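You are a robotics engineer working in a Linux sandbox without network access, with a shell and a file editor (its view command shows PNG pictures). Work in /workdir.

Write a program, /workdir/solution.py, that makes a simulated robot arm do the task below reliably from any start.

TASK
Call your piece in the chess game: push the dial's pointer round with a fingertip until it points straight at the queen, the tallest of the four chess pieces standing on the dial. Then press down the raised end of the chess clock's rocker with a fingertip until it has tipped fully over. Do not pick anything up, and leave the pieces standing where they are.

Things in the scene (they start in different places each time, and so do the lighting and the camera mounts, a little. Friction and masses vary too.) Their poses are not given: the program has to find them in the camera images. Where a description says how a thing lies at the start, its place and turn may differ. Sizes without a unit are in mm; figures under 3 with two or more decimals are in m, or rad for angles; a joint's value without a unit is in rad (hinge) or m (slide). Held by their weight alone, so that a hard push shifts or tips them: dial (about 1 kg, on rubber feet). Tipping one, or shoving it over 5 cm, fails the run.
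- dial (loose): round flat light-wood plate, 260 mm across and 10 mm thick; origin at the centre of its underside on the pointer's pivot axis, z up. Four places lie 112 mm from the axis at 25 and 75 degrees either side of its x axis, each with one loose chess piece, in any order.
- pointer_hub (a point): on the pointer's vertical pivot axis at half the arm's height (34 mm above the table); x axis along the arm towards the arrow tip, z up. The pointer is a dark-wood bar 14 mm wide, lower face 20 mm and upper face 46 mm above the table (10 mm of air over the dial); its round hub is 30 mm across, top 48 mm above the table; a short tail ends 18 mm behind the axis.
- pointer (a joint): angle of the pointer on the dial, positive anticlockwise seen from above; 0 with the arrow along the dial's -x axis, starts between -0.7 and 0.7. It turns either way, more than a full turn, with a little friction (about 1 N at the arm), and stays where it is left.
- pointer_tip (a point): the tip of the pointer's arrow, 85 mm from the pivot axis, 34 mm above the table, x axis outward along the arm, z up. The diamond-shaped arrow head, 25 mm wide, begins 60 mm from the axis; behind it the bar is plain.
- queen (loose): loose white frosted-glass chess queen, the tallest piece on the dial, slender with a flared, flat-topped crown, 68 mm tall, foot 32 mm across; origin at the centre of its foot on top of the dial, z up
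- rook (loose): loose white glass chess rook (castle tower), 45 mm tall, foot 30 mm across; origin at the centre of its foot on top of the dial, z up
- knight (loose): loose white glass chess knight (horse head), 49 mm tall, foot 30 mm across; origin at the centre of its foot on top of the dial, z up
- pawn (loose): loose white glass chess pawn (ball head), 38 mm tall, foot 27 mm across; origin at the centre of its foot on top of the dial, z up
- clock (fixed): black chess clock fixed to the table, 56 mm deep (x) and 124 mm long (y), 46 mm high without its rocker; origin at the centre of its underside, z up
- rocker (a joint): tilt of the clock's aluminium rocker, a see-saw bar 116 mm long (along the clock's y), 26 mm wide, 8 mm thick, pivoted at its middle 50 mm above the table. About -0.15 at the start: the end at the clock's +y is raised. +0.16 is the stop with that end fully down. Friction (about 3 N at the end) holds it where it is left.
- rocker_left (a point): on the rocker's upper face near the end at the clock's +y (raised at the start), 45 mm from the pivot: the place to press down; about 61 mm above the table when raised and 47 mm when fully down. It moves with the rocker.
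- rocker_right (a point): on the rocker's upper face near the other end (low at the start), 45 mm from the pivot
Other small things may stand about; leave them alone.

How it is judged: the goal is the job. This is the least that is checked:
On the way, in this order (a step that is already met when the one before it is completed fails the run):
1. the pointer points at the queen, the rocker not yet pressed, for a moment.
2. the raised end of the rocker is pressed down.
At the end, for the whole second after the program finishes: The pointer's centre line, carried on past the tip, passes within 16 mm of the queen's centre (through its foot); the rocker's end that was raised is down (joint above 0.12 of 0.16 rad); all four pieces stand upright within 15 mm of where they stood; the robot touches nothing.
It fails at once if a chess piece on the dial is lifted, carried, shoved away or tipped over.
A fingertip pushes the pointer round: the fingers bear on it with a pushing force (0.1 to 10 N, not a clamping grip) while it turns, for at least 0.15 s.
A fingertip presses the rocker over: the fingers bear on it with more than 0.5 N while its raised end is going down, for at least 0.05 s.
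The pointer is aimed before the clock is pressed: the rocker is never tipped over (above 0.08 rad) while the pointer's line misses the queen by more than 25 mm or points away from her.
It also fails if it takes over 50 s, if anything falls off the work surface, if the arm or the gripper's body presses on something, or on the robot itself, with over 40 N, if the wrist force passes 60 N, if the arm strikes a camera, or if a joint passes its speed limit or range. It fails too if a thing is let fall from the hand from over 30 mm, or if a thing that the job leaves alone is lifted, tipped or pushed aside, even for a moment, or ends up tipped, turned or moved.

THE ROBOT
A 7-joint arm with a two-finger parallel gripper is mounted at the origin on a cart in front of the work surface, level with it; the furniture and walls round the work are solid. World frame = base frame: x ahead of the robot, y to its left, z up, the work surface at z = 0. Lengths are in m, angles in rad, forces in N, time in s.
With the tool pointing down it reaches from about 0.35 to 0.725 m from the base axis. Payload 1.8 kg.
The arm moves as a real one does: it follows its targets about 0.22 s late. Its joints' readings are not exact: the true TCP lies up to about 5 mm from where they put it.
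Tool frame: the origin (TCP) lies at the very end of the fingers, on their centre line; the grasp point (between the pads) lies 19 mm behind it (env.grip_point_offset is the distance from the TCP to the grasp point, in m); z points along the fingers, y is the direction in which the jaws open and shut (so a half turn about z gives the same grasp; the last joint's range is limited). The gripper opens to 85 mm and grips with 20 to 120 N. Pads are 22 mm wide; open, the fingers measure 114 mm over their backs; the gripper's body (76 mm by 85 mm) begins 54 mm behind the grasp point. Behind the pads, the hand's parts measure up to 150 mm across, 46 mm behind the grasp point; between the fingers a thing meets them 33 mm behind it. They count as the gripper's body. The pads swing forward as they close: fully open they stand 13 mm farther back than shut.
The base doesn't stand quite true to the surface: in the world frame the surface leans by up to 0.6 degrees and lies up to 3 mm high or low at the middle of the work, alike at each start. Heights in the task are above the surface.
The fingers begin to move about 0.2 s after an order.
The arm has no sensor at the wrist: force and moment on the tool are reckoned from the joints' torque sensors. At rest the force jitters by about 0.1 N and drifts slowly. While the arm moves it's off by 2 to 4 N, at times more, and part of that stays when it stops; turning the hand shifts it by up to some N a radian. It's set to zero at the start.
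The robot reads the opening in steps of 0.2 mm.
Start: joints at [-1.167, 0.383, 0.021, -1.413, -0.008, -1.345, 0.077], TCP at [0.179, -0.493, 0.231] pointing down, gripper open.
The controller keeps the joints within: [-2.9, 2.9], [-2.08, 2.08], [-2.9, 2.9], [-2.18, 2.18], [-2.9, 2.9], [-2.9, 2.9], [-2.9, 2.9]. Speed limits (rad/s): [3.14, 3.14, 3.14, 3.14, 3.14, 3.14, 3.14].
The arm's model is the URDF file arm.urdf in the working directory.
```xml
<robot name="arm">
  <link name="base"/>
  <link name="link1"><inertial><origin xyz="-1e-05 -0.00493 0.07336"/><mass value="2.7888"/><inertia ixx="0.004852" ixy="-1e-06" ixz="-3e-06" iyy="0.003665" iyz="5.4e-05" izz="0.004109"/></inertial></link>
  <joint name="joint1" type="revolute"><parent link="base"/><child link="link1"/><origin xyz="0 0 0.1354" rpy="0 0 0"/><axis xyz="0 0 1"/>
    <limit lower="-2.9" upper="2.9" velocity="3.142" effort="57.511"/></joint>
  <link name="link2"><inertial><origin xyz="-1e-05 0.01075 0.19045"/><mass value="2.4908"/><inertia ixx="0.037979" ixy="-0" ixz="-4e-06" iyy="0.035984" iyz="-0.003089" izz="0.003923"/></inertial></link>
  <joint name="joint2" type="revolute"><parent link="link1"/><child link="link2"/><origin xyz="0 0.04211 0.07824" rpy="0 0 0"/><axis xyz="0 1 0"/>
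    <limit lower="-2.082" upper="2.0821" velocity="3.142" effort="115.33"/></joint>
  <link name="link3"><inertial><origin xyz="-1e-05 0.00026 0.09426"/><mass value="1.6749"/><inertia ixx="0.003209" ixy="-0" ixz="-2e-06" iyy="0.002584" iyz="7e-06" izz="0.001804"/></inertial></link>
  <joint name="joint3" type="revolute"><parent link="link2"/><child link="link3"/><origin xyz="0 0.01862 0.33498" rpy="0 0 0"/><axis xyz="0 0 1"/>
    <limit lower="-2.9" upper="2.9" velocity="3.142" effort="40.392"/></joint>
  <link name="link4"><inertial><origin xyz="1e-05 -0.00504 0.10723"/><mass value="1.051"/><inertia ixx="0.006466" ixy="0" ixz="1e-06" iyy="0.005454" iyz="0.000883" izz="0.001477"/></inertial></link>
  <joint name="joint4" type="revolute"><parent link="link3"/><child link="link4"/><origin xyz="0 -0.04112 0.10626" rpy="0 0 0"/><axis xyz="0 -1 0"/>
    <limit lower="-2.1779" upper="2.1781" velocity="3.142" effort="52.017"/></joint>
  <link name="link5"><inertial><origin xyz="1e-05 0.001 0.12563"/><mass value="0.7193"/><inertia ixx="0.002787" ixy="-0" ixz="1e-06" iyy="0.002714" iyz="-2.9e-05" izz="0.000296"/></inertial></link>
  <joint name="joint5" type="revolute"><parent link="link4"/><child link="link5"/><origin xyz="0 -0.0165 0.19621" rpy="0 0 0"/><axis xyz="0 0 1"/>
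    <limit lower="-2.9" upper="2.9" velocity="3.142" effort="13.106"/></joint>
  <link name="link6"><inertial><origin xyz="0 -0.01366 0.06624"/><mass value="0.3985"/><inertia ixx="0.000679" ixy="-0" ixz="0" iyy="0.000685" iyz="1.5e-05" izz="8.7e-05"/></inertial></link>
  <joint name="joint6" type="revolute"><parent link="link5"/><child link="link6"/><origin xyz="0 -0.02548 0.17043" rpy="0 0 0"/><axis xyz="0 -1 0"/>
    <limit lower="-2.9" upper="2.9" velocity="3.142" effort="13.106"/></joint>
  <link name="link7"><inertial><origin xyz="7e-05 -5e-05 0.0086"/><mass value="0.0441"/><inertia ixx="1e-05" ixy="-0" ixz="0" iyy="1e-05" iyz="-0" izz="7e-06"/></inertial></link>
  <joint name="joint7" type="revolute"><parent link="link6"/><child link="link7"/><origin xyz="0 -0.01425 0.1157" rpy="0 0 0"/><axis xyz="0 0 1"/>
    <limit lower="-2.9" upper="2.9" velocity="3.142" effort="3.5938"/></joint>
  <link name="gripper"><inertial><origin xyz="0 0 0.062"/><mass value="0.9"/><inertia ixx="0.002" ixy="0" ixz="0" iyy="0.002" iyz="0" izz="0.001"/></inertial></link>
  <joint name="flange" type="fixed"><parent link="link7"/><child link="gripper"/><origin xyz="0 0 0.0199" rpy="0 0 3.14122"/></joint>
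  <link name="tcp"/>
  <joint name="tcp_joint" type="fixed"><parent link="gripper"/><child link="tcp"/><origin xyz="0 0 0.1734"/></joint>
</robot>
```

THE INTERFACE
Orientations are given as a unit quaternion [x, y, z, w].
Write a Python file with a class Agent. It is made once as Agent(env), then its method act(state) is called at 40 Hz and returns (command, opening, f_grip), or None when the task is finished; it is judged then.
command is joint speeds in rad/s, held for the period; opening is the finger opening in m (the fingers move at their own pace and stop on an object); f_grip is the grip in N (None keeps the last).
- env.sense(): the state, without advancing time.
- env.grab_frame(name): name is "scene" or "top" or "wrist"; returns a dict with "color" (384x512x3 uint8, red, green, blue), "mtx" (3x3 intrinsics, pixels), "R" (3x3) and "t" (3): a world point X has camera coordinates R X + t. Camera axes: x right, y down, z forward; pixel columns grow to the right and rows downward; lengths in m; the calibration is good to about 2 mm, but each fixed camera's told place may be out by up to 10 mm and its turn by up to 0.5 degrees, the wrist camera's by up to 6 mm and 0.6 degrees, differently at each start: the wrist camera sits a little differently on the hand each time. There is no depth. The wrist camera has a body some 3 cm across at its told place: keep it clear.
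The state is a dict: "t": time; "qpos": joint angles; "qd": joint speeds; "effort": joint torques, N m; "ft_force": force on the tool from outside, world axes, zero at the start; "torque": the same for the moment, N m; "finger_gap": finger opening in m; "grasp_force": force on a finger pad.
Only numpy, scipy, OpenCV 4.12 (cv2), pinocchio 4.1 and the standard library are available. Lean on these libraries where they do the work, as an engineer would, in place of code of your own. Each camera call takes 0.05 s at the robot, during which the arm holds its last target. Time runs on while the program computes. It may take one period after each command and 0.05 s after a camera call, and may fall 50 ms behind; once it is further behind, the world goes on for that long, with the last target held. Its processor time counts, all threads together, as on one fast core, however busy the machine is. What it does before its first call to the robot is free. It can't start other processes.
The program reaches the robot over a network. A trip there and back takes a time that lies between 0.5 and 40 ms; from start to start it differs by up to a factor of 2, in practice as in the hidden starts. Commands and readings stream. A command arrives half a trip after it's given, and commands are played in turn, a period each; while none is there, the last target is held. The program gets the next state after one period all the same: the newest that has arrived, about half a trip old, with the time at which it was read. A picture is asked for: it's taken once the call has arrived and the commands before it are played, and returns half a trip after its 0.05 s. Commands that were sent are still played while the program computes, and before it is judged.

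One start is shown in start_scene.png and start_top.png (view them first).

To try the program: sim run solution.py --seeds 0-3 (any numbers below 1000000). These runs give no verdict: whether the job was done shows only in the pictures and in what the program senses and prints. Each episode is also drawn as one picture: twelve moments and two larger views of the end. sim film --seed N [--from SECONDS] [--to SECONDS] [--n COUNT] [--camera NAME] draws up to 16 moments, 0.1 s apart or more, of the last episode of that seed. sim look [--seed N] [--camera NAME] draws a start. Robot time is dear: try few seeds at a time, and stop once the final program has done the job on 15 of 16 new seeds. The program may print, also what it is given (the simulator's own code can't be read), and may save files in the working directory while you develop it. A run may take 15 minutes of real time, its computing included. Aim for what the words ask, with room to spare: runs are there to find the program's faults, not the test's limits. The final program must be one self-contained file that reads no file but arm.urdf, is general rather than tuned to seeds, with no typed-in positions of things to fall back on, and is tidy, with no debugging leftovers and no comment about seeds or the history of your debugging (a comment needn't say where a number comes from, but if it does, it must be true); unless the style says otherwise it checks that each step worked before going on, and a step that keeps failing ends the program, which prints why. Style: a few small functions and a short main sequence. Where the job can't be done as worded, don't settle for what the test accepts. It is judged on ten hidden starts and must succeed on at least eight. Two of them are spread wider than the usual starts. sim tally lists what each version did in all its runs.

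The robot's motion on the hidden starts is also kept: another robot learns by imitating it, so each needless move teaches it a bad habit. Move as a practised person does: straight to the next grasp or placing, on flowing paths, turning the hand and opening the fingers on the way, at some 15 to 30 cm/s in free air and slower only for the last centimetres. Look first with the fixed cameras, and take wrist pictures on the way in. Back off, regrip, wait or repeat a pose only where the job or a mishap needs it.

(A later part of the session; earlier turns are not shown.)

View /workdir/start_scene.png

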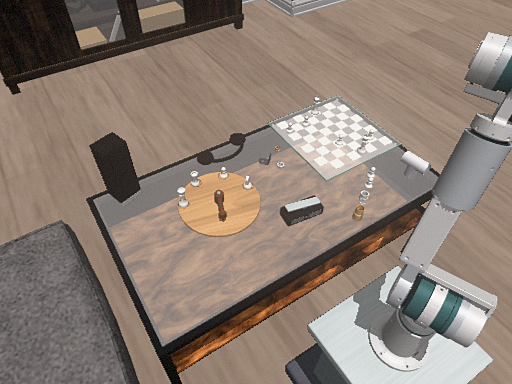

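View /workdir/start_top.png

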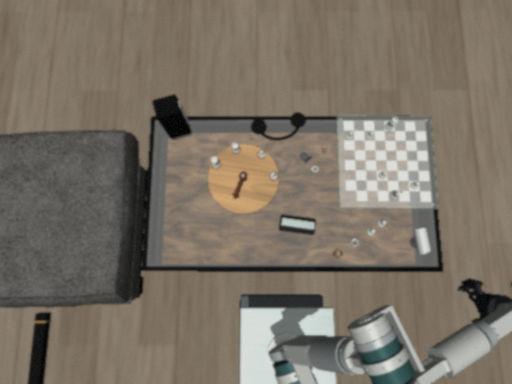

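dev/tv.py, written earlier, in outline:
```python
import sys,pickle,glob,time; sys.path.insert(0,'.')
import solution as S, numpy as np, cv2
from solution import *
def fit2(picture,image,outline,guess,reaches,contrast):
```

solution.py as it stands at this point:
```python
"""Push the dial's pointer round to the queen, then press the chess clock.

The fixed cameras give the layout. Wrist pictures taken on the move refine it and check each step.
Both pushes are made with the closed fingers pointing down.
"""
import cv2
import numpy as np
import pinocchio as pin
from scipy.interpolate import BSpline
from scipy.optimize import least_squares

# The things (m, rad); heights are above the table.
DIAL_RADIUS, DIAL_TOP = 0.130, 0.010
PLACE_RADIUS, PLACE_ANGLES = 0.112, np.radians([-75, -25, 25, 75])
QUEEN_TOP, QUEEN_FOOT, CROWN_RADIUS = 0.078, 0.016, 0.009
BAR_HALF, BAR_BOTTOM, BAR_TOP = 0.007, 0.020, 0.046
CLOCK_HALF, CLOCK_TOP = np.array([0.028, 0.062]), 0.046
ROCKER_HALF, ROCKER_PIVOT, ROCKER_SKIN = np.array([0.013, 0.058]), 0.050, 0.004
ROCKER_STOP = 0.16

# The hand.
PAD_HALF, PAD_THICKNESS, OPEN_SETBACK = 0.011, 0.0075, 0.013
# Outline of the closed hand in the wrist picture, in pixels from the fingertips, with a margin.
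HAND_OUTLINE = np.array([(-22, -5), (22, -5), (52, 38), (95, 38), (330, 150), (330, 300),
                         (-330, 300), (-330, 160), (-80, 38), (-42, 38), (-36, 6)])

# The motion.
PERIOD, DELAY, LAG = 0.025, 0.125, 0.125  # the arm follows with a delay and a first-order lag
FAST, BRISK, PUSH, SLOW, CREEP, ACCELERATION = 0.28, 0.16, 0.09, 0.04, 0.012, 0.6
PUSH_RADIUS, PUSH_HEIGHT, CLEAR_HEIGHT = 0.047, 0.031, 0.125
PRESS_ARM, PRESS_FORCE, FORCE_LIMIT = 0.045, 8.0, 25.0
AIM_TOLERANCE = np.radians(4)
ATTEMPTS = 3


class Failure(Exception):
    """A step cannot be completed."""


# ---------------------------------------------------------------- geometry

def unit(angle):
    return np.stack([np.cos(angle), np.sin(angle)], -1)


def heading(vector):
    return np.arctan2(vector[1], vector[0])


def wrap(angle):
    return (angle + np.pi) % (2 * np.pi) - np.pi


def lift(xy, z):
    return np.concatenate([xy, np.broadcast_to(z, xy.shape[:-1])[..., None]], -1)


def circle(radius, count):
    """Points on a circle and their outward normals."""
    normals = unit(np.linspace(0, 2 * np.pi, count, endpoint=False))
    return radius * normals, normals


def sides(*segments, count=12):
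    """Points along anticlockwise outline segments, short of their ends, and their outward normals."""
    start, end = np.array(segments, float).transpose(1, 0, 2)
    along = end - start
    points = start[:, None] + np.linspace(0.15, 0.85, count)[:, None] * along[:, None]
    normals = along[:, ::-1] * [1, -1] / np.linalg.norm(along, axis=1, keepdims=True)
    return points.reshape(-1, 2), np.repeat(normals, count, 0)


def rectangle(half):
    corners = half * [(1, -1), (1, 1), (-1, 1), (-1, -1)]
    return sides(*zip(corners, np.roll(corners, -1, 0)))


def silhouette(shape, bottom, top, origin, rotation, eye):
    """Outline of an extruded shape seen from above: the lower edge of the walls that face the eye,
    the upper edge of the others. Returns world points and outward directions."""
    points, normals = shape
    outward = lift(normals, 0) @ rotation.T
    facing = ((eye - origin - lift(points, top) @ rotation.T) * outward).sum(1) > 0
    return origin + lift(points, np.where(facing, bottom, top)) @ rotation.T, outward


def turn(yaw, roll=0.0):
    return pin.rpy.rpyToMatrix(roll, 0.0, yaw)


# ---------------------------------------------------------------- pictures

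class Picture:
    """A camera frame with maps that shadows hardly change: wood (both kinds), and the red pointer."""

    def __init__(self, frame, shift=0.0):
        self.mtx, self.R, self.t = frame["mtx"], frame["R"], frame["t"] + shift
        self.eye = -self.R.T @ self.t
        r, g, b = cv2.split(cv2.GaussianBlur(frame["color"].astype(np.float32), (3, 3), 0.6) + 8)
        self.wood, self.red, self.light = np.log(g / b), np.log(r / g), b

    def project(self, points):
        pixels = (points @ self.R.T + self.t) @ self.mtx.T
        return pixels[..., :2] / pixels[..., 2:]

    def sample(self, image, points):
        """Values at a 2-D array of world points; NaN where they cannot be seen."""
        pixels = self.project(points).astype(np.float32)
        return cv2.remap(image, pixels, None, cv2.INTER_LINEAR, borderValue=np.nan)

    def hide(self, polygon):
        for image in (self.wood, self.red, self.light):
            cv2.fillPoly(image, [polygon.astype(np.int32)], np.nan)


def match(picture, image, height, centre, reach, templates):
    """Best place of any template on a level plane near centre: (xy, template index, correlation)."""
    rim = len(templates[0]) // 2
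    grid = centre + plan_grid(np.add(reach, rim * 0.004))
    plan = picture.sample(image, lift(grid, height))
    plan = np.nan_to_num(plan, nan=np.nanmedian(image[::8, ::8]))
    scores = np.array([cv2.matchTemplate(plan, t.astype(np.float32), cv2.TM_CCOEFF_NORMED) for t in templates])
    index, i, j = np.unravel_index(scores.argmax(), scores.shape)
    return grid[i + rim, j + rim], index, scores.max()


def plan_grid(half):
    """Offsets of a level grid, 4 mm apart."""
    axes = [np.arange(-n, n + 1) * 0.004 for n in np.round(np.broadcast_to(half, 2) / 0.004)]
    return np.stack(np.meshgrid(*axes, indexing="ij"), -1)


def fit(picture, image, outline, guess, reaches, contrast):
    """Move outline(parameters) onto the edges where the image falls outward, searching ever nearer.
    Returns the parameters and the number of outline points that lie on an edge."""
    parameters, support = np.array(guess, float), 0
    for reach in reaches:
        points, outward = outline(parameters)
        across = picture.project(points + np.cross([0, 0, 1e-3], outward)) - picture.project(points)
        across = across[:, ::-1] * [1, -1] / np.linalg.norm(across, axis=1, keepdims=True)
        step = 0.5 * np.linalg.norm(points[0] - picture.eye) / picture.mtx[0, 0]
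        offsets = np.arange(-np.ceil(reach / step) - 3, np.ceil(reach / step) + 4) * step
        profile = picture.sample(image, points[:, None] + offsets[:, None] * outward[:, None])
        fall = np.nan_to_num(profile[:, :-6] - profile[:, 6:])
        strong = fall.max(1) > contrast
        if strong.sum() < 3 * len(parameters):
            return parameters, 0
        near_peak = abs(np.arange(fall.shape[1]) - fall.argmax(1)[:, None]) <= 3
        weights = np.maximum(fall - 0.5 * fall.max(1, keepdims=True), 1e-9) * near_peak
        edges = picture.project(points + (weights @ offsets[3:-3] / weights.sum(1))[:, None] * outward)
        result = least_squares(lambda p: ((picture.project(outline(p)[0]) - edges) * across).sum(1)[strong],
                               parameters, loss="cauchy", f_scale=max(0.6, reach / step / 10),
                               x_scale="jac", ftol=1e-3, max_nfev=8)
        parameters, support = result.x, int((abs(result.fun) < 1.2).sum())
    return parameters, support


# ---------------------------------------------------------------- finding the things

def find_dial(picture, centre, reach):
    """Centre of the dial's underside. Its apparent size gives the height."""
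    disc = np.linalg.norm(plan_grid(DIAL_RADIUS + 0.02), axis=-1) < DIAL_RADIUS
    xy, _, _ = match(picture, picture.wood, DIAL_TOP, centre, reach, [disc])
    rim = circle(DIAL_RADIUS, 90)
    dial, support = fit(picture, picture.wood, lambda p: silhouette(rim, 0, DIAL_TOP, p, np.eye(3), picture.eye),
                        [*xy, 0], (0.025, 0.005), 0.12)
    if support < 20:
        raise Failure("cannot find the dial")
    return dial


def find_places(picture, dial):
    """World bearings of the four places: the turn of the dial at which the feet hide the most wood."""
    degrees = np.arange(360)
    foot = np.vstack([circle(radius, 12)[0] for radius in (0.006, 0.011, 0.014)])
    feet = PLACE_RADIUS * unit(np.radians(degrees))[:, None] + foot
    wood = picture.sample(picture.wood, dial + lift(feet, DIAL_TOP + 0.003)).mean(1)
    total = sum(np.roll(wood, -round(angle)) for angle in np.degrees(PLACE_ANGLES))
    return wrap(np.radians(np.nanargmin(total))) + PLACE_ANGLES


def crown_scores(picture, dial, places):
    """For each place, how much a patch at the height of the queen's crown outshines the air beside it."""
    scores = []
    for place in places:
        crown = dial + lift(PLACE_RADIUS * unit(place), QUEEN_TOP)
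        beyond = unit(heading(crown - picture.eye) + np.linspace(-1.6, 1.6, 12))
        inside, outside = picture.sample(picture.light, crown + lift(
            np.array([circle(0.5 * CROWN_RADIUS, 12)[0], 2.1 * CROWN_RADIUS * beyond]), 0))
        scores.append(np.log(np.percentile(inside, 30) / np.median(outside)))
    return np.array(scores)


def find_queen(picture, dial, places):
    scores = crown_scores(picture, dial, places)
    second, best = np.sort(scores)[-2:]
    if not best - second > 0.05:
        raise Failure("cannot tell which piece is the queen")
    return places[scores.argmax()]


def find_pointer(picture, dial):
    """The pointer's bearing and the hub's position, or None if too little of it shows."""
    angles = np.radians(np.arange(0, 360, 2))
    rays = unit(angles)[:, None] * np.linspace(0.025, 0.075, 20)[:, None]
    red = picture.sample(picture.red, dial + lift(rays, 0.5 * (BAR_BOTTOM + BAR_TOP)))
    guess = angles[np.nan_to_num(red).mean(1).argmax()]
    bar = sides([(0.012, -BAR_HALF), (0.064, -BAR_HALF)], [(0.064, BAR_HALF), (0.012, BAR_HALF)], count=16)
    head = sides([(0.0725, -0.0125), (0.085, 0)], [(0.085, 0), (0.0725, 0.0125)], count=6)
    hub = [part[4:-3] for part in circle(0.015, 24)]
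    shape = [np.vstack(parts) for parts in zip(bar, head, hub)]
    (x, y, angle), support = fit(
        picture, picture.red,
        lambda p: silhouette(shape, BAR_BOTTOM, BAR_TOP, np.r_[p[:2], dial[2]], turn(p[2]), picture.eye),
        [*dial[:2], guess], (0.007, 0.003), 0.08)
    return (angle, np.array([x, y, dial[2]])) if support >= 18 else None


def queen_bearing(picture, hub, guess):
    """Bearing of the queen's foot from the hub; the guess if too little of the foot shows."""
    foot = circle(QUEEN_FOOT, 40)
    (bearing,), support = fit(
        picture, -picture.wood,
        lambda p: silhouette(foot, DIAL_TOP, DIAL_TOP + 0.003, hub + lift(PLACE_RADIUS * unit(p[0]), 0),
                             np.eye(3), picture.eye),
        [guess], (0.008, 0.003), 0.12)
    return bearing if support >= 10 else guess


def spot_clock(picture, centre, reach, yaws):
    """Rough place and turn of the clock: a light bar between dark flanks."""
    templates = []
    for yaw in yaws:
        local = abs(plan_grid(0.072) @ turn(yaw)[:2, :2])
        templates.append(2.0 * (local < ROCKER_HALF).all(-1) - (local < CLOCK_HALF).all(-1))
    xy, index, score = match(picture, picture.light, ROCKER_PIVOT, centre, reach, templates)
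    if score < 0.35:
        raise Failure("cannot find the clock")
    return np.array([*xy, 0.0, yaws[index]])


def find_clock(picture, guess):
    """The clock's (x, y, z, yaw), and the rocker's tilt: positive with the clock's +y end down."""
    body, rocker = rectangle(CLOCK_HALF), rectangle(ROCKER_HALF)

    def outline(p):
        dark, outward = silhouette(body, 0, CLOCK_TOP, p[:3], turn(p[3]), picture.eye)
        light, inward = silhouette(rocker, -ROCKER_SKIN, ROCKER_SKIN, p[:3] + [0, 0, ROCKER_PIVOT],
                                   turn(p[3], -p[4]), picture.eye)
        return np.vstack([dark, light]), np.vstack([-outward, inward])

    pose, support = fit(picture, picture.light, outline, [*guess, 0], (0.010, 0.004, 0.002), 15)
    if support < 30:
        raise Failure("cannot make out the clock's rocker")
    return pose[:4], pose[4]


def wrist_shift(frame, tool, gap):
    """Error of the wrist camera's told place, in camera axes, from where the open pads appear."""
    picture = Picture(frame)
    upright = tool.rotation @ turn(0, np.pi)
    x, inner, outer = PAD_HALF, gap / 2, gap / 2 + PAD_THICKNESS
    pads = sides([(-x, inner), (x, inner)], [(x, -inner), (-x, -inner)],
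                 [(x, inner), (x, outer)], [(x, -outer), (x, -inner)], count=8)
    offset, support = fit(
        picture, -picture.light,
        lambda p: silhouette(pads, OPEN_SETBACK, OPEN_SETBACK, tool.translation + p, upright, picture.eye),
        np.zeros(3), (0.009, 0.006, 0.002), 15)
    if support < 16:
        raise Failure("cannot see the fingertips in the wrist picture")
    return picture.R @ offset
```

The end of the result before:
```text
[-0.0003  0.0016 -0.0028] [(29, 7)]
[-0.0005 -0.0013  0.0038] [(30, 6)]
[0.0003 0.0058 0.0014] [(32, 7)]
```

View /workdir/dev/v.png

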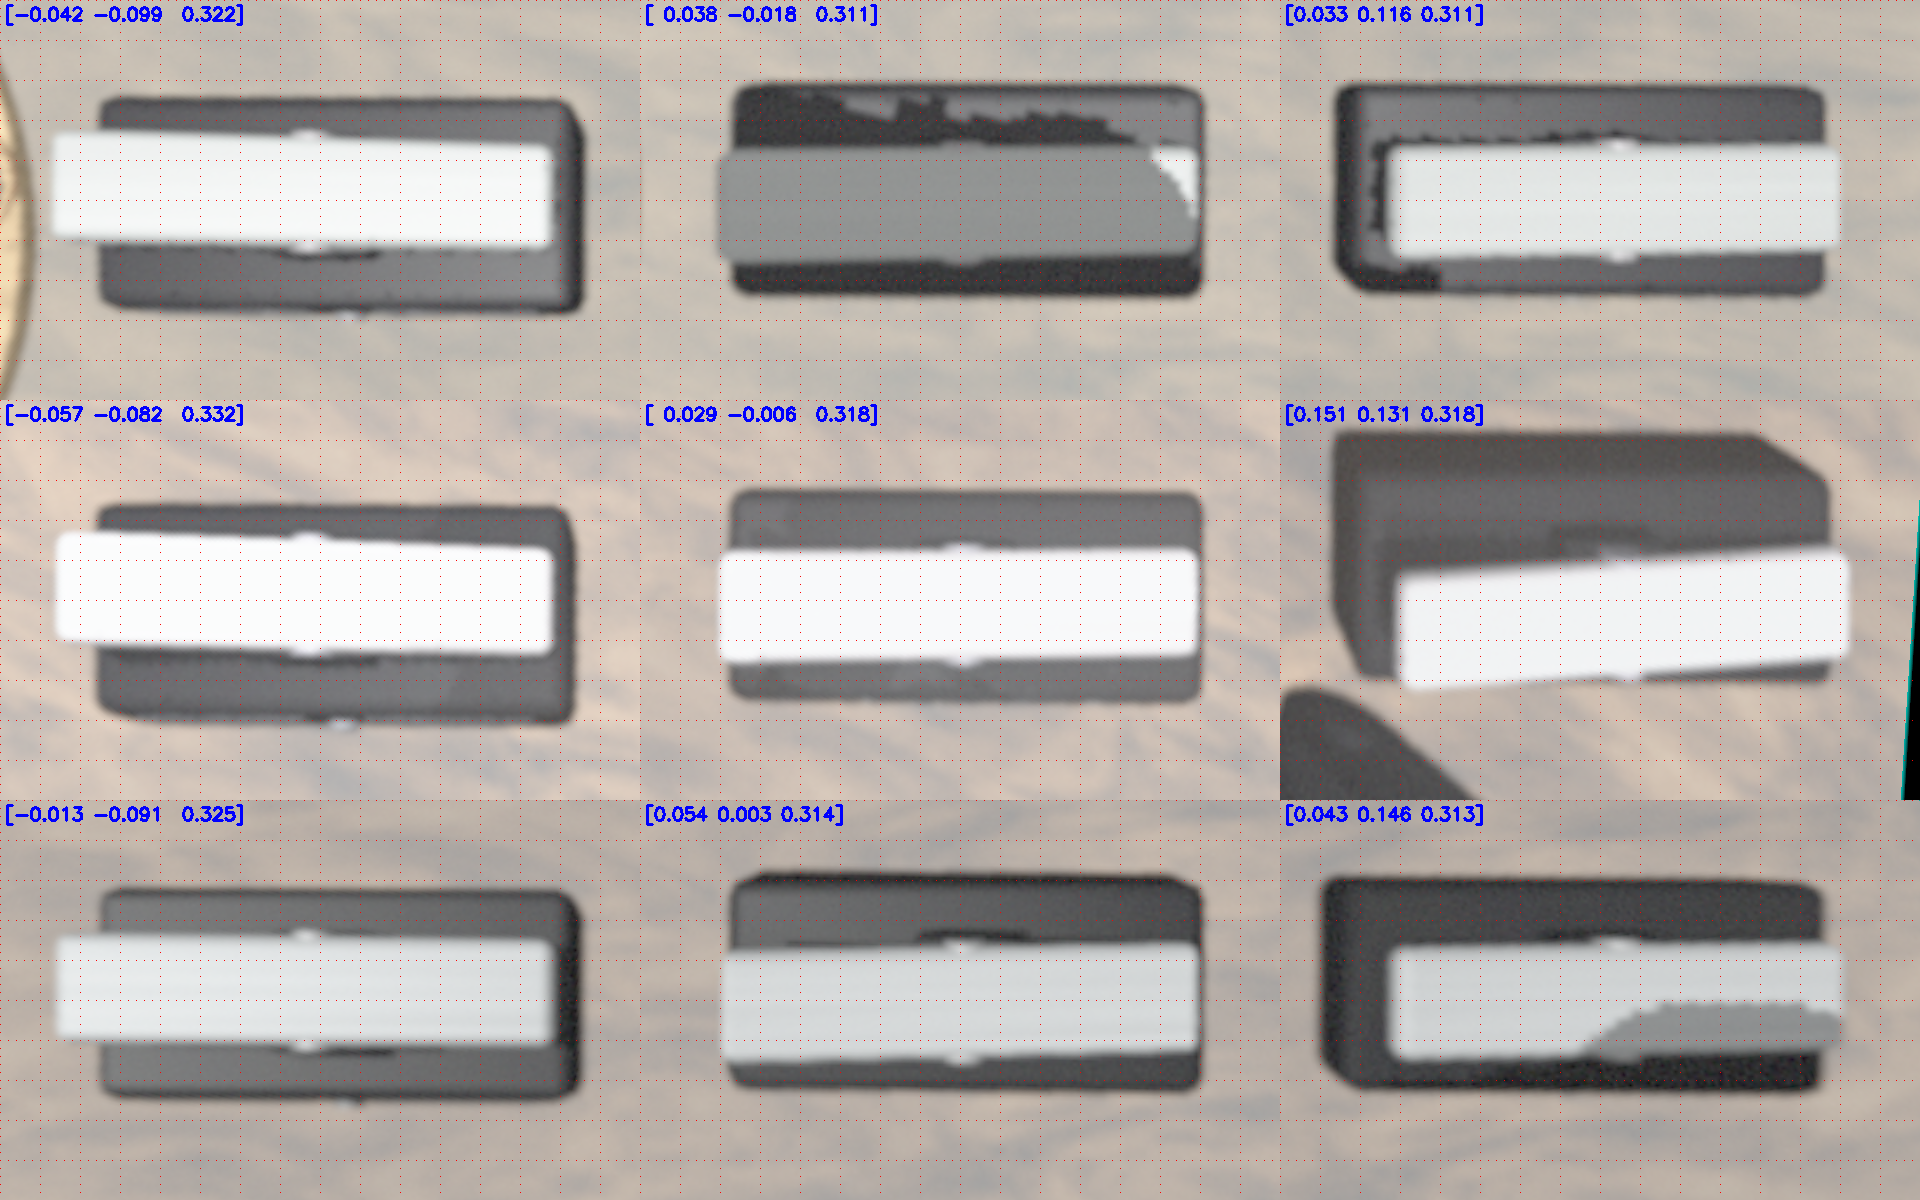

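```bash
cd /workdir; cat > dev/t6.py <<'E'
import sys; sys.path.insert(0,'dev')
from tv import *
V=[]
for f,c in zip(sorted(glob.glob('data/h*')),[(.5315,-.005,-.002,.235),(.451,-.041,-.002,.45),(.555,-.055,-.002,.015)]):
    P,L=pickle.load(open(f,'rb')); fr=[p[1] for p in P]; a=base.Arm(P[2][2]['qpos'])
    sh=wrist_shift(fr[2],a.fk(a.q),P[2][2]['finger_gap'])
    V+=[(Picture(fr[i],sh),np.array(c)) for i in (3,4,5)]
res=[]
for hx in (.0255,.026,.0265):
 for hy in (.0585,.059,.0595):
  for top in (.04,.042,.044):
    S.CLOCK_HALF=np.array([hx,hy]); S.CLOCK_TOP=top; SUP.clear(); o=[np.r_[find_clock(w,c)] for w,c in V]
    res.append((sum(s for s,_ in SUP),np.std(np.array(o)[:,4]),hx,hy,top,np.array(o)))
res.sort(key=lambda r:-r[0])
for r in res[:8]: print(r[:5])
print(res[0][5])
E
python dev/t6.py
```

```text
(608, np.float64(0.1329403681069163), 0.026, 0.0595, 0.042)
(598, np.float64(0.15416061252832877), 0.026, 0.0595, 0.044)
(597, np.float64(0.06294672347598128), 0.0265, 0.0595, 0.04)
(592, np.float64(0.15357242103846713), 0.0265, 0.0595, 0.044)
(591, np.float64(0.09852879829344689), 0.026, 0.059, 0.042)
(590, np.float64(0.07132900965543548), 0.026, 0.059, 0.04)
(589, np.float64(0.06932115266335602), 0.0265, 0.059, 0.04)
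(588, np.float64(0.06105358074868832), 0.026, 0.0595, 0.04)
[[ 0.5318 -0.0071  0.0023  0.2303 -0.141 ]
 [ 0.534  -0.0054  0.0095  0.2148 -0.2459]
 [ 0.5341 -0.0036  0.0085  0.226  -0.2322]
 [ 0.4509 -0.0436 -0.      0.4473 -0.4256]
 [ 0.4523 -0.0426  0.0047  0.4372 -0.2553]
 [ 0.4499 -0.046  -0.0056  0.455  -0.0739]
 [ 0.5558 -0.057   0.0123  0.0098  0.0864]
 [ 0.5577 -0.0566  0.0031  0.0028 -0.2331]
 [ 0.5576 -0.0555  0.0029  0.0059 -0.1724]]
```

```bash
cd /workdir; cat > dev/t6.py <<'E'
import sys; sys.path.insert(0,'dev')
from tv import *
V=[]
for f,c in zip(sorted(glob.glob('data/h*')),[(.5315,-.005,-.002,.235),(.451,-.041,-.002,.45),(.555,-.055,-.002,.015)]):
    P,L=pickle.load(open(f,'rb')); fr=[p[1] for p in P]; a=base.Arm(P[2][2]['qpos'])
    sh=wrist_shift(fr[2],a.fk(a.q),P[2][2]['finger_gap'])
    V+=[(Picture(fr[i],sh),np.array(c),fr[i]) for i in (3,4,5)]
DRAW.clear()
def fc(picture,g,half,top,bot,rh,sk):
    body=sides([half*(1,-1),half*(1,1)],[half*(-1,1),half*(-1,-1)]); rocker=rectangle(rh)
    e=sides([half*(1,1),half*(.5,1)],[half*(-.5,1),half*(-1,1)],[half*(-1,-1),half*(-.5,-1)],[half*(.5,-1),half*(1,-1)],count=4)
    body=[np.vstack(x) for x in zip(body,e)]
    def outline(p):
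        o=np.r_[p[:2],g[2]]
        dark, outward = silhouette(body, bot, top, o, turn(p[2]), picture.eye)
        light, inward = silhouette(rocker, -sk, ROCKER_SKIN, o + [0, 0, ROCKER_PIVOT], turn(p[2], -p[3]), picture.eye)
        return np.vstack([dark, light]), np.vstack([-outward, inward])
    p,s=S.fit(picture, picture.light, outline, [*g[[0,1,3]], -.15], (0.005, 0.003, 0.002), 15)
    pts,out=outline(p); off=np.linspace(-.004,.004,41); pr=picture.sample(picture.light,pts[:,None]+off[:,None]*out[:,None]); f=pr[:,:-6]-pr[:,6:]
    d=off[3:-3][np.nan_to_num(f).argmax(1)]*1e3
    return p,s,np.array([np.median(x) for x in np.split(d,[12,24,32,40,52,64,76])])
T=[]
for w,c,fr in V:
    print(*fc(w,c,np.array([.026,.059]),.043,.003,ROCKER_HALF,.002)); T.append(tile(fr,(640,400)))
cv2.imwrite('dev/v.png',np.vstack([np.hstack(T[i:i+3]) for i in(0,3,6)]))
E
python dev/t6.py
```

View /workdir/dev/v.png

```text
[ 0.5321 -0.0046  0.2313 -0.1506] 53 [ 0.2 -1.2  2.  -2.8  0.2  0.  -0.9  0. ]
[ 0.5322 -0.006   0.2287 -0.155 ] 54 [-1.6  0.4 -0.4 -1.8  0.  -2.1  0.6  0.4]
[ 0.5324 -0.0049  0.2325 -0.094 ] 61 [-1.8  0.2 -0.1  0.7 -0.2 -3.2  0.1  0. ]
[ 0.4508 -0.0426  0.4481 -0.3692] 64 [ 0.1 -1.2  0.1 -1.4  1.3  0.  -1.   0. ]
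[ 0.4508 -0.0416  0.4474 -0.0968] 67 [-2.   0.   0.1 -2.2 -0.2  0.2 -0.1  0.4]
[ 0.4523 -0.0452  0.442  -0.1386] 48 [ 0.   2.5 -2.5  3.4 -2.2  0.  -0.2  0. ]
[ 0.5574 -0.0549  0.0039 -0.1335] 54 [-0.2 -2.   2.2 -2.9 -0.6  0.   0.  -0.1]
[ 0.5565 -0.0556  0.0129 -0.1266] 66 [-1.   0.5  0.  -2.  -1.   0.   0.6  0.4]
[ 0.5565 -0.0569  0.0055 -0.1399] 60 [-1.6  0.4 -1.1  2.8 -0.4  0.   0.3  0.8]
```

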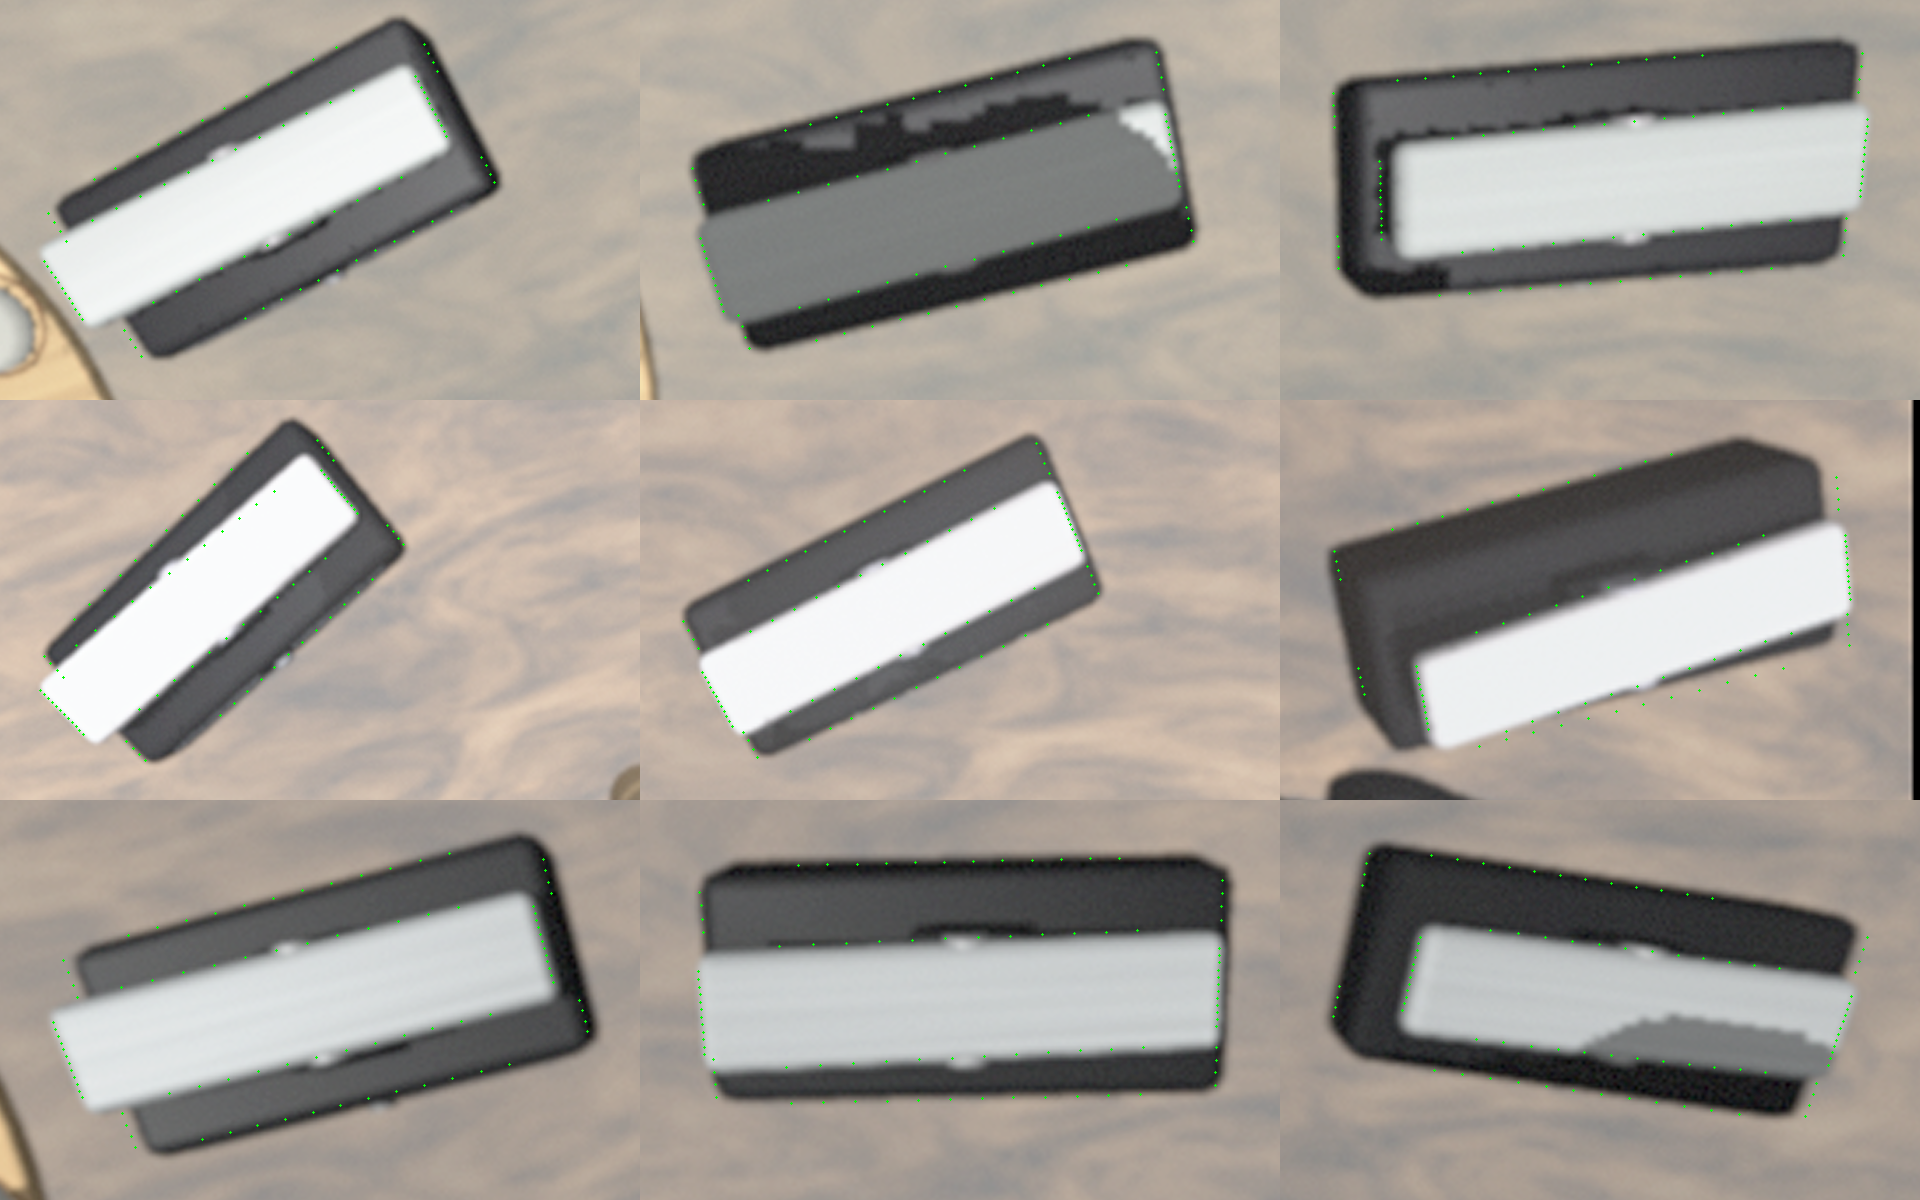

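```bash
cd /workdir; python - <<'E'
s=open('solution.py').read()
a=s.index('def silhouette'); b=s.index('def turn(')
s=s[:a]+'''def silhouette(shape, bottom, top, origin, rotation, eye, taper=0.0):
    """Outline of an extruded shape seen from above: the lower edge of the walls that face the eye,
    the upper edge (set in by taper) of the others. Returns world points and outward directions."""
    points, normals = shape
    lower, upper = lift(points, bottom), lift(points - taper * normals, top)
    walls = lift(normals * (top - bottom), taper)
    facing = (((eye - origin) @ rotation - lower) * walls).sum(1, keepdims=True) > 0
    return origin + np.where(facing, lower, upper) @ rotation.T, lift(normals, 0) @ rotation.T


'''+s[b:]
open('solution.py','w').write(s)
s=open('dev/t6.py').read()
s=s.replace("def fc(picture,g,half,top,bot,rh,sk):","def fc(picture,g,half,top,bot,rh,sk,tp):").replace("turn(p[2]), picture.eye)","turn(p[2]), picture.eye,tp)").replace("-.15]","0]").replace("(0.005, 0.003, 0.002)","(0.008, 0.004, 0.002)")
s=s[:s.index('T=[]')]+'''
import itertools
res=[]
for tp,ry,sk,hx,hy in itertools.product((.002,.003,.004),(.057,.058),(.002,-.002),(.0275,.028),(.061,.062)):
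    o=[fc(w,c,np.array([hx,hy]),.044,.0,np.array([.013,ry]),sk,tp) for w,c,fr in V]
    res.append((sum(x[1] for x in o),np.std([x[0][3] for x in o]).round(3),tp,ry,sk,hx,hy,o))
res.sort(key=lambda r:-r[0])
for r in res[:12]: print(r[:7])
for x in res[0][7]: print(*x)
'''
open('dev/t6.py','w').write(s)
E
python dev/t6.py
```

```text
(647, np.float64(0.032), 0.002, 0.058, 0.002, 0.0275, 0.061)
(644, np.float64(0.035), 0.002, 0.058, -0.002, 0.0275, 0.061)
(643, np.float64(0.031), 0.003, 0.058, 0.002, 0.028, 0.061)
(638, np.float64(0.057), 0.002, 0.058, -0.002, 0.0275, 0.062)
(631, np.float64(0.056), 0.002, 0.058, -0.002, 0.028, 0.062)
(629, np.float64(0.039), 0.002, 0.058, -0.002, 0.028, 0.061)
(629, np.float64(0.032), 0.003, 0.058, -0.002, 0.028, 0.061)
(627, np.float64(0.043), 0.003, 0.058, 0.002, 0.028, 0.062)
(624, np.float64(0.032), 0.003, 0.058, 0.002, 0.0275, 0.061)
(617, np.float64(0.027), 0.003, 0.058, -0.002, 0.028, 0.062)
(615, np.float64(0.034), 0.004, 0.058, -0.002, 0.028, 0.061)
(614, np.float64(0.083), 0.003, 0.057, 0.002, 0.028, 0.061)
[ 0.5324 -0.0045  0.2312 -0.1486] 75 [ 0.1  0.1  2.8 -0.3  0.   0.  -0.7  0. ]
[ 0.5323 -0.0067  0.2254 -0.1935] 69 [ 0.   0.2 -0.8 -1.   0.  -1.6  0.5  0.2]
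[ 0.533  -0.0073  0.2271 -0.1535] 79 [-0.4  0.   0.   3.4 -0.2  0.4  0.   0. ]
[ 0.451  -0.0412  0.4541 -0.2152] 77 [ 0.8 -0.2  1.8 -0.3  0.1  0.  -0.4 -0.2]
[ 0.4508 -0.0417  0.4461 -0.1067] 80 [-0.4 -0.5  0.2 -1.8 -0.2  0.2  0.   0.4]
[ 0.4503 -0.0462  0.4421 -0.1405] 56 [ 0.5  3.4  0.2  3.4  0.2  0.  -2.4  0.1]
[ 0.5575 -0.055   0.0005 -0.1365] 60 [-0.5 -2.4  2.7 -0.5 -0.6  0.   0.  -0.2]
[ 0.556  -0.0556  0.0069 -0.1282] 76 [ 0.2  0.8  0.3 -1.8 -0.5  0.   0.1  0.4]
[ 0.5564 -0.0574  0.0086 -0.1313] 75 [ 0.   0.2  1.3  3.4 -0.2  0.2  0.2 -0.1]
```

```bash
cd /workdir; python - <<'E'
s=open('solution.py').read()
a=s.index('def find_clock'); b=s.index('def wrist_shift')
s=s[:a]+'''def find_clock(picture, guess, floor):
    """The clock's origin and yaw, and the rocker's tilt: positive with the end at +y down."""
    body, rocker = rectangle(CLOCK_HALF), rectangle(ROCKER_HALF)
    body = [part[abs(body[0][:, 0]) > ROCKER_HALF[0]] for part in body]

    def outline(p):
        origin = np.r_[p[:2], floor]
        dark, outward = silhouette(body, 0, CLOCK_SHOULDER, origin, turn(p[2]), picture.eye, CLOCK_TAPER)
        light, inward = silhouette(rocker, 0, ROCKER_SKIN, origin + [0, 0, ROCKER_PIVOT],
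                                   turn(p[2], -p[3]), picture.eye)
        return np.vstack([dark, light]), np.vstack([-outward, inward])

    xy, yaw = spot_clock(picture, guess[0][:2], 0.036, [guess[1]])
    (x, y, yaw, tilt), support = fit(picture, picture.light, outline, [*xy, yaw, 0], (0.008, 0.004, 0.002), 15)
    if support < 25:
        raise Failure("cannot make out the clock's rocker")
    return np.array([x, y, floor]), yaw, tilt


'''+s[b:]
s=s.replace("return np.array([*xy, 0.0, yaws[index]])","return xy, yaws[index]")
s=s.replace("CLOCK_HALF, CLOCK_TOP = np.array([0.028, 0.062]), 0.046","CLOCK_HALF, CLOCK_SHOULDER, CLOCK_TAPER = np.array([0.028, 0.061]), 0.044, 0.003")
a=s.index('    (x, y, angle), support = fit('); b=s.index('def queen_bearing')
s=s[:a]+'''
    def outline(p):
        points, outward = silhouette(shape, BAR_BOTTOM, BAR_TOP, np.r_[p[:2], dial[2]], turn(p[2]), picture.eye)
        return points - p[3] * outward, outward  # blur makes the dark bar look thinner, by p[3]

    (x, y, angle, _), support = fit(picture, picture.red, outline, [*dial[:2], guess, 0], (0.007, 0.003), 0.08)
    return (angle, np.array([x, y, dial[2]])) if support >= 18 else None


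'''+s[b:]
s+='''

# ---------------------------------------------------------------- the arm

class Arm:
    """Leads the downward-pointing hand along smooth paths of poses (x, y, z, yaw)."""

    def __init__(self, state):
        self.model = pin.buildModelFromUrdf("arm.urdf")
        self.data, self.tcp = self.model.createData(), self.model.getFrameId("tcp")
        self.state = state
        self.q, self.expected, self.trim = state["qpos"].copy(), state["qpos"].copy(), np.zeros(7)
        self.history = [(state["t"], self.q)]
        self.target, self.velocity, self.speed = self.pose(), np.zeros(4), 0.0

    def tool(self, q):
        pin.framesForwardKinematics(self.model, self.data, q)
        return self.data.oMf[self.tcp].copy()

    def pose(self):
        """Where the joint readings put the hand."""
        return pose_of(self.tool(self.state["qpos"]))

    def step(self, target):
        """Joint speeds that take the target pose there in one period."""
        tool = self.tool(self.q)
        spin = pin.log3(turn(target[3], np.pi) @ tool.rotation.T)
        error = np.r_[target[:3] - tool.translation, np.clip(spin[:2], -0.002, 0.002), spin[2]]
        jacobian = pin.computeFrameJacobian(self.model, self.data, self.q, self.tcp, pin.LOCAL_WORLD_ALIGNED)
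        inverse = jacobian.T @ np.linalg.inv(jacobian @ jacobian.T + 1e-5 * np.eye(6))
        posture = np.array([0, 0, -0.03 * self.q[2], 0, 0, 0, 0])  # keeps the elbow up
        change = posture + inverse @ (error - jacobian @ posture)
        change /= max(1.0, abs(change).max() / (2.4 * PERIOD))
        self.q = self.q + change
        self.target, self.velocity = target, (target - self.target) / PERIOD
        return (change + self.trim_change()) / PERIOD

    def trim_change(self):
        """Integral action on what the joints fall short of the lagged target, against friction."""
        now, (before, _) = self.state["t"], self.history[-1]
        self.history = self.history[-12:] + [(now, self.q)]
        times, targets = zip(*self.history)
        delayed = np.array([np.interp(now - DELAY, times, joint) for joint in np.transpose(targets)])
        self.expected += (delayed - self.expected) * (1 - np.exp((before - now) / LAG))
        change = np.clip(self.trim + TRIM_GAIN * PERIOD * (self.expected - self.state["qpos"]), -0.03, 0.03) - self.trim
        self.trim += change
        return change

    def follow(self, corners, until=lambda: False):
        """Flow past corners (x, y, z, yaw, speed) and stop at the last, or hand over at speed on until()."""
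        start = np.r_[self.target, corners[0][4]]
        lead = [start + np.r_[0.12 * self.velocity, 0]] if self.speed > CREEP else []
        corners = np.array([start, *lead, *corners])
        degree = min(2, len(corners) - 1)
        knots = np.r_[[0] * degree, np.linspace(0, 1, len(corners) - degree + 1), [1] * degree]
        path = BSpline(knots, corners, degree)(np.linspace(0, 1, 40 * len(corners)))
        steps = np.diff(path, axis=0)
        lengths = np.r_[0, np.cumsum(np.maximum(np.linalg.norm(steps[:, :3], axis=1), TURN_ARM * abs(steps[:, 3])))]
        limits = np.r_[path[:-1, 4], 0] ** 2 + 2 * ACCELERATION * lengths
        limits = np.sqrt(np.maximum(np.minimum.accumulate(limits[::-1])[::-1] - 2 * ACCELERATION * lengths, 0))
        done = 0.0
        while done < lengths[-1]:
            if until():
                return
            wanted = max(np.interp(done + self.speed * PERIOD, lengths, limits), CREEP)
            self.speed += np.clip(wanted - self.speed, -2 * ACCELERATION * PERIOD, ACCELERATION * PERIOD)
            done += self.speed * PERIOD
            yield self.step(np.array([np.interp(done, lengths, column) for column in path.T[:4]]))
        self.speed = 0.0

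    def settle(self, until, seconds):
        """Hold the target while the arm catches up."""
        self.speed = 0.0
        for _ in range(round(seconds / PERIOD)):
            if until():
                return
            yield self.step(self.target)

    def near(self, point, distance):
        """A test: is the hand within distance of point (given as xy or xyz)?"""
        return lambda: np.linalg.norm(self.pose()[:len(point)] - point) < distance


def pose_of(tool):
    return np.r_[tool.translation, heading(tool.rotation[:, 0])]


# ---------------------------------------------------------------- pushing the pointer

def trail(bearing, yaw):
    """Angle by which the fingers' centre trails the pointer's centre line when they touch the bar."""
    reach = PAD_HALF * abs(np.sin(yaw - bearing)) + PAD_THICKNESS * abs(np.cos(yaw - bearing))
    return np.arcsin((BAR_HALF + reach) / PUSH_RADIUS)


def on_circle(dial, angle, height, yaw, speed):
    return np.r_[dial[:2] + PUSH_RADIUS * unit(angle), dial[2] + height, yaw, speed]


def arc(dial, start, end, start_yaw, end_yaw):
    """Corners of the pushing arc: the hand turns in its first part and slows in its last."""
    angles = np.linspace(start, end, 2 + int(abs(end - start) / 0.2))
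    return [on_circle(dial, angle, PUSH_HEIGHT, np.interp(left, [LOOK_AHEAD, max(abs(end - start), 2 * LOOK_AHEAD)], [end_yaw, start_yaw]),
                      np.interp(left, [0.3, 0.9], [SLOW, PUSH]))
            for angle, left in zip(angles, abs(end - angles))]


# ---------------------------------------------------------------- the job

class Agent:
    def __init__(self, env):
        self.env = env
        self.arm = Arm(env.sense())
        self.steps = self.main()

    def act(self, state):
        self.arm.state = state
        try:
            if np.linalg.norm(state["ft_force"]) > FORCE_LIMIT:
                raise Failure("the hand met something unexpected")
            return next(self.steps), 0.0, 20.0
        except StopIteration:
            return None
        except Failure as reason:
            print("Stopped:", reason)
            return None

    def main(self):
        self.survey()
        yield from self.approach_dial()
        yield from self.repeat(self.aim_pointer, "the pointer does not point at the queen")
        yield from self.approach_clock()
        yield from self.repeat(self.press_rocker, "the rocker does not tip over")

    def repeat(self, step, complaint):
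        for _ in range(ATTEMPTS):
            if (yield from step()):
                return
        raise Failure(complaint)

    def survey(self):
        """Find everything with the fixed cameras, and calibrate the wrist camera on the open fingers."""
        scene, top = (Picture(self.env.grab_frame(name)) for name in ("scene", "top"))
        wrist, tool = self.env.grab_frame("wrist"), self.arm.tool(self.arm.state["qpos"])
        self.shift = wrist_shift(wrist, tool, self.arm.state["finger_gap"])
        self.tool_in_camera = pin.SE3(wrist["R"], wrist["t"]) * tool
        self.clock = spot_clock(top, *WORKSPACE, np.radians(np.arange(-90, 90, 7.5)))
        self.dial = find_dial(scene, *WORKSPACE)
        places = find_places(scene, self.dial)
        self.dial_yaw, self.queen = places.mean(), find_queen(scene, self.dial, places)
        pointer = find_pointer(scene, self.dial)
        if pointer is None:
            raise Failure("cannot find the pointer")
        self.pointer = self.dial_yaw + np.sign(self.queen - self.dial_yaw) * np.pi
        self.pointer += wrap(pointer[0] - self.pointer)
        self.dial[2] = 0.0

    def look(self):
        """A wrist picture with the hand masked out, and the hand's pose when it was taken."""
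        frame = self.env.grab_frame("wrist")
        picture = Picture(frame, self.shift)
        tool = pin.SE3(frame["R"], frame["t"]).inverse() * self.tool_in_camera
        picture.hide(picture.project(tool.act(np.array([PAD_HALF, 0, 0]))) + HAND_OUTLINE)
        return picture, pose_of(tool)

    def read_dial(self, picture):
        """Update the bearings of the pointer and the queen; False if the pointer does not show."""
        found = find_pointer(picture, self.dial)
        if found is not None:
            self.pointer += wrap(found[0] - self.pointer)
            self.queen = queen_bearing(picture, self.dial, self.queen)
        return found is not None

    def way_in(self, yaw):
        """The sense of the push, the angle at which the fingers come down, and the corners down to there."""
        sense = np.sign(self.queen - self.pointer)
        entry = self.pointer - sense * ENTRY_ANGLE
        return sense, entry, [on_circle(self.dial, entry, CLEAR_HEIGHT, yaw, BRISK),
                              on_circle(self.dial, entry, PUSH_HEIGHT + 0.012, yaw, PUSH)]

    def approach_dial(self):
        """Swing round the base towards the dial and take a closer look on the way in."""
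        _, _, (above, low) = self.way_in(self.dial_yaw)
        start = self.arm.target
        middle = 0.5 * (np.r_[start, FAST] + above)
        middle[:2] *= max(1.0, BASE_CLEARANCE / np.linalg.norm(middle[:2]))
        middle[2:] = start[2], middle[3], FAST
        view = above + np.r_[0.07 * unit(heading(middle - above)), 0.045, 0, FAST - BRISK]
        yield from self.arm.follow([middle, view, above, low], self.arm.near(above[:2], 0.12))
        picture, _ = self.look()
        self.dial = find_dial(picture, self.dial[:2], 0.04)
        self.read_dial(picture)

    def aim_pointer(self):
        """Push the pointer round, correcting the end of the push from a picture; check it while rising."""
        arm, yaw = self.arm, self.arm.target[3]
        sense, entry, way_in = self.way_in(self.dial_yaw if self.arm.target[2] > CLEAR_HEIGHT else yaw)
        end_yaw = self.dial_yaw + np.clip(self.queen + sense * VIEW_ANGLE - self.dial_yaw, -1.0, 1.0)
        end = self.queen - sense * trail(self.queen, end_yaw)
        sweep = arc(self.dial, entry + sense * 0.1, end, way_in[-1][3], end_yaw)
        look_point = on_circle(self.dial, end - sense * LOOK_AHEAD, PUSH_HEIGHT, 0, 0)
        yield from arm.follow(way_in + sweep, arm.near(look_point[:3], 0.008))

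        picture, hand = self.look()
        if self.read_dial(picture):
            touch = self.pointer - sense * trail(self.pointer, hand[3])
            slip = np.clip(wrap(heading(hand[:2] - self.dial[:2]) - touch), -0.2, 0.2)
            end = self.queen - sense * trail(self.queen, end_yaw) + slip
        now = end - wrap(end - heading(arm.target[:2] - self.dial[:2]))
        yield from arm.follow(arc(self.dial, now, end, arm.target[3], end_yaw)[1:])
        yield from arm.settle(lambda: sense * wrap(end - heading(arm.pose()[:2] - self.dial[:2])) < 0.015, 0.6)

        yield from arm.follow([on_circle(self.dial, end - sense * 0.2, PUSH_HEIGHT + 0.01, end_yaw, PUSH),
                               on_circle(self.dial, end - sense * 0.2, CLEAR_HEIGHT + 0.02, end_yaw, BRISK)],
                              lambda: arm.pose()[2] > self.dial[2] + BAR_TOP + 0.004)
        return self.read_dial(self.look()[0]) and abs(self.queen - self.pointer) < AIM_TOLERANCE

    def above_rocker(self, height, speed):
        origin, yaw = self.clock
        return np.r_[origin[:2] + self.raised * PRESS_ARM * unit(yaw + np.pi / 2), self.dial[2] + height, yaw, speed]

    def approach_clock(self):
        """Rise clear of the pieces, cross to the clock, and see on the way which end is raised."""
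        arm, self.raised = self.arm, 1.0
        above = self.above_rocker(CLEAR_HEIGHT, BRISK)
        top = np.r_[arm.target[:2], above[2] + 0.015, arm.target[3], BRISK]
        cross = 0.5 * (top + above) + [0, 0, 0.015, 0.4 * (above[3] - top[3]), FAST - BRISK]
        yield from arm.follow([top, cross, above, self.above_rocker(0.09, PUSH)], arm.near(above[:2], 0.07))
        origin, yaw, tilt = find_clock(self.look()[0], self.clock, self.dial[2])
        if abs(tilt) < 0.04:
            raise Failure("cannot tell which end of the rocker is raised")
        self.clock, self.raised = (origin, yaw), -np.sign(tilt)

    def press_rocker(self):
        """Press until the rocker's stop is felt, then rise and check the tilt in a picture."""
        arm = self.arm
        down = ROCKER_PIVOT + ROCKER_SKIN - (PRESS_ARM - PAD_THICKNESS) * np.sin(ROCKER_STOP)
        yield from arm.follow([self.above_rocker(CLEAR_HEIGHT - 0.01, BRISK), self.above_rocker(0.085, PUSH),
                               self.above_rocker(0.065, SLOW), self.above_rocker(down, SLOW)],
                              lambda: arm.target[2] < self.dial[2] + 0.070)
        unloaded = arm.state["ft_force"][2]

        def stopped():
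            return arm.state["ft_force"][2] - unloaded > PRESS_FORCE

        yield from arm.follow([self.above_rocker(down + 0.004, SLOW), self.above_rocker(down, CREEP),
                               self.above_rocker(down - 0.012, CREEP)], stopped)
        yield from arm.settle(stopped, 0.3)
        yield from arm.follow([self.above_rocker(0.11, BRISK)])
        yield from arm.settle(arm.near(arm.target[:3], 0.015), 0.5)
        return self.raised * find_clock(self.look()[0], self.clock, self.dial[2])[2] > 0.08
'''
s=s.replace("ATTEMPTS = 3\n","""ATTEMPTS = 3
TRIM_GAIN, TURN_ARM, BASE_CLEARANCE = 2.0, 0.12, 0.46
ENTRY_ANGLE, VIEW_ANGLE, LOOK_AHEAD = np.radians([48, 70, 28])
WORKSPACE = (0.55, 0.0), (0.28, 0.52)
""")
open('solution.py','w').write(s)
E
cat > dev/mk.sh <<'E'
cd /workdir; cat solution.py > dev/logged.py; cat >> dev/logged.py <<'X'

import pickle, os, time
_A=Agent
class Spy:
    def __init__(s,env,L): s.env=env; s.L=L
    def sense(s): return s.env.sense()
    def grab_frame(s,n):
        f=s.env.grab_frame(n); s.L['pics'].append((n,f,len(s.L['log']))); return f
def _wrapf(name):
    f=globals()[name]
    def g(*a,**k):
        r=f(*a,**k)
        if name=='fit': SUPS.append(r[1])
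        else: print(' ',name,r,SUPS); SUPS.clear()
        return r
    globals()[name]=g
SUPS=[]
np.set_printoptions(precision=4,suppress=True,legacy='1.25')
for n in('fit','find_dial','find_pointer','queen_bearing','find_clock','crown_scores'): _wrapf(n)
class Agent(_A):
    def __init__(s,env):
        s.L=dict(pics=[],log=[]); super().__init__(Spy(env,s.L))
    def act(s,st):
        r=super().act(st)
        s.L['log'].append((st,s.arm.target.copy(),s.arm.pose(),s.arm.trim.copy()))
        if r is None:
            s.L['end']={k:v for k,v in s.__dict__.items() if k in('dial','clock','queen','pointer','shift','dial_yaw','raised')}
            s.L['after']={n:s.env.env.grab_frame(n) for n in('scene','top')}
            fn=f'data/r{len(os.listdir("data")):03d}.pkl'; pickle.dump(s.L,open(fn,'wb'))
            print('END',fn,'miss deg',round(np.degrees(s.pointer-s.queen),2),'queen',round(np.degrees(s.queen-s.dial_yaw)),'pics',len(s.L['pics']))
        return r
X
E
sh dev/mk.sh; sim run dev/logged.py --seeds 2
```

```text
seed 2: ran (9.78 s)
  peaks (forces smoothed over 0.04 s; joint_speed as a share of its limit): {'wrist_N': 3.18, 'joint_speed': 0.65}
  printed:
      find_dial [ 0.5464  0.1871 -0.0119] [32, 75]
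      crown_scores [ 0.0053 -0.0295  0.5216  0.0458] []
      find_pointer (3.186848036436134, array([ 0.5453,  0.1861, -0.0119])) [55]
      find_dial [ 0.5445  0.1836 -0.0026] [60]
      find_pointer (3.2321093179493356, array([ 0.5424,  0.186 , -0.0026])) [41]
      queen_bearing -0.02175472784016851 [29]
      find_pointer (0.6361953984734424, array([ 0.5418,  0.1822, -0.0026])) [34]
      queen_bearing -0.054910596455423004 [18]
      find_pointer (6.1815861889756665, array([ 0.5444,  0.1823, -0.0026])) [48]
      queen_bearing -0.0439826125985189 [21]
    Stopped: cannot find the clock
    END data/r005.pkl miss deg -3.3 queen 25 pics 7
seed 2 drawn, picture: /workdir/pics/film_6_2.png
1 run
```

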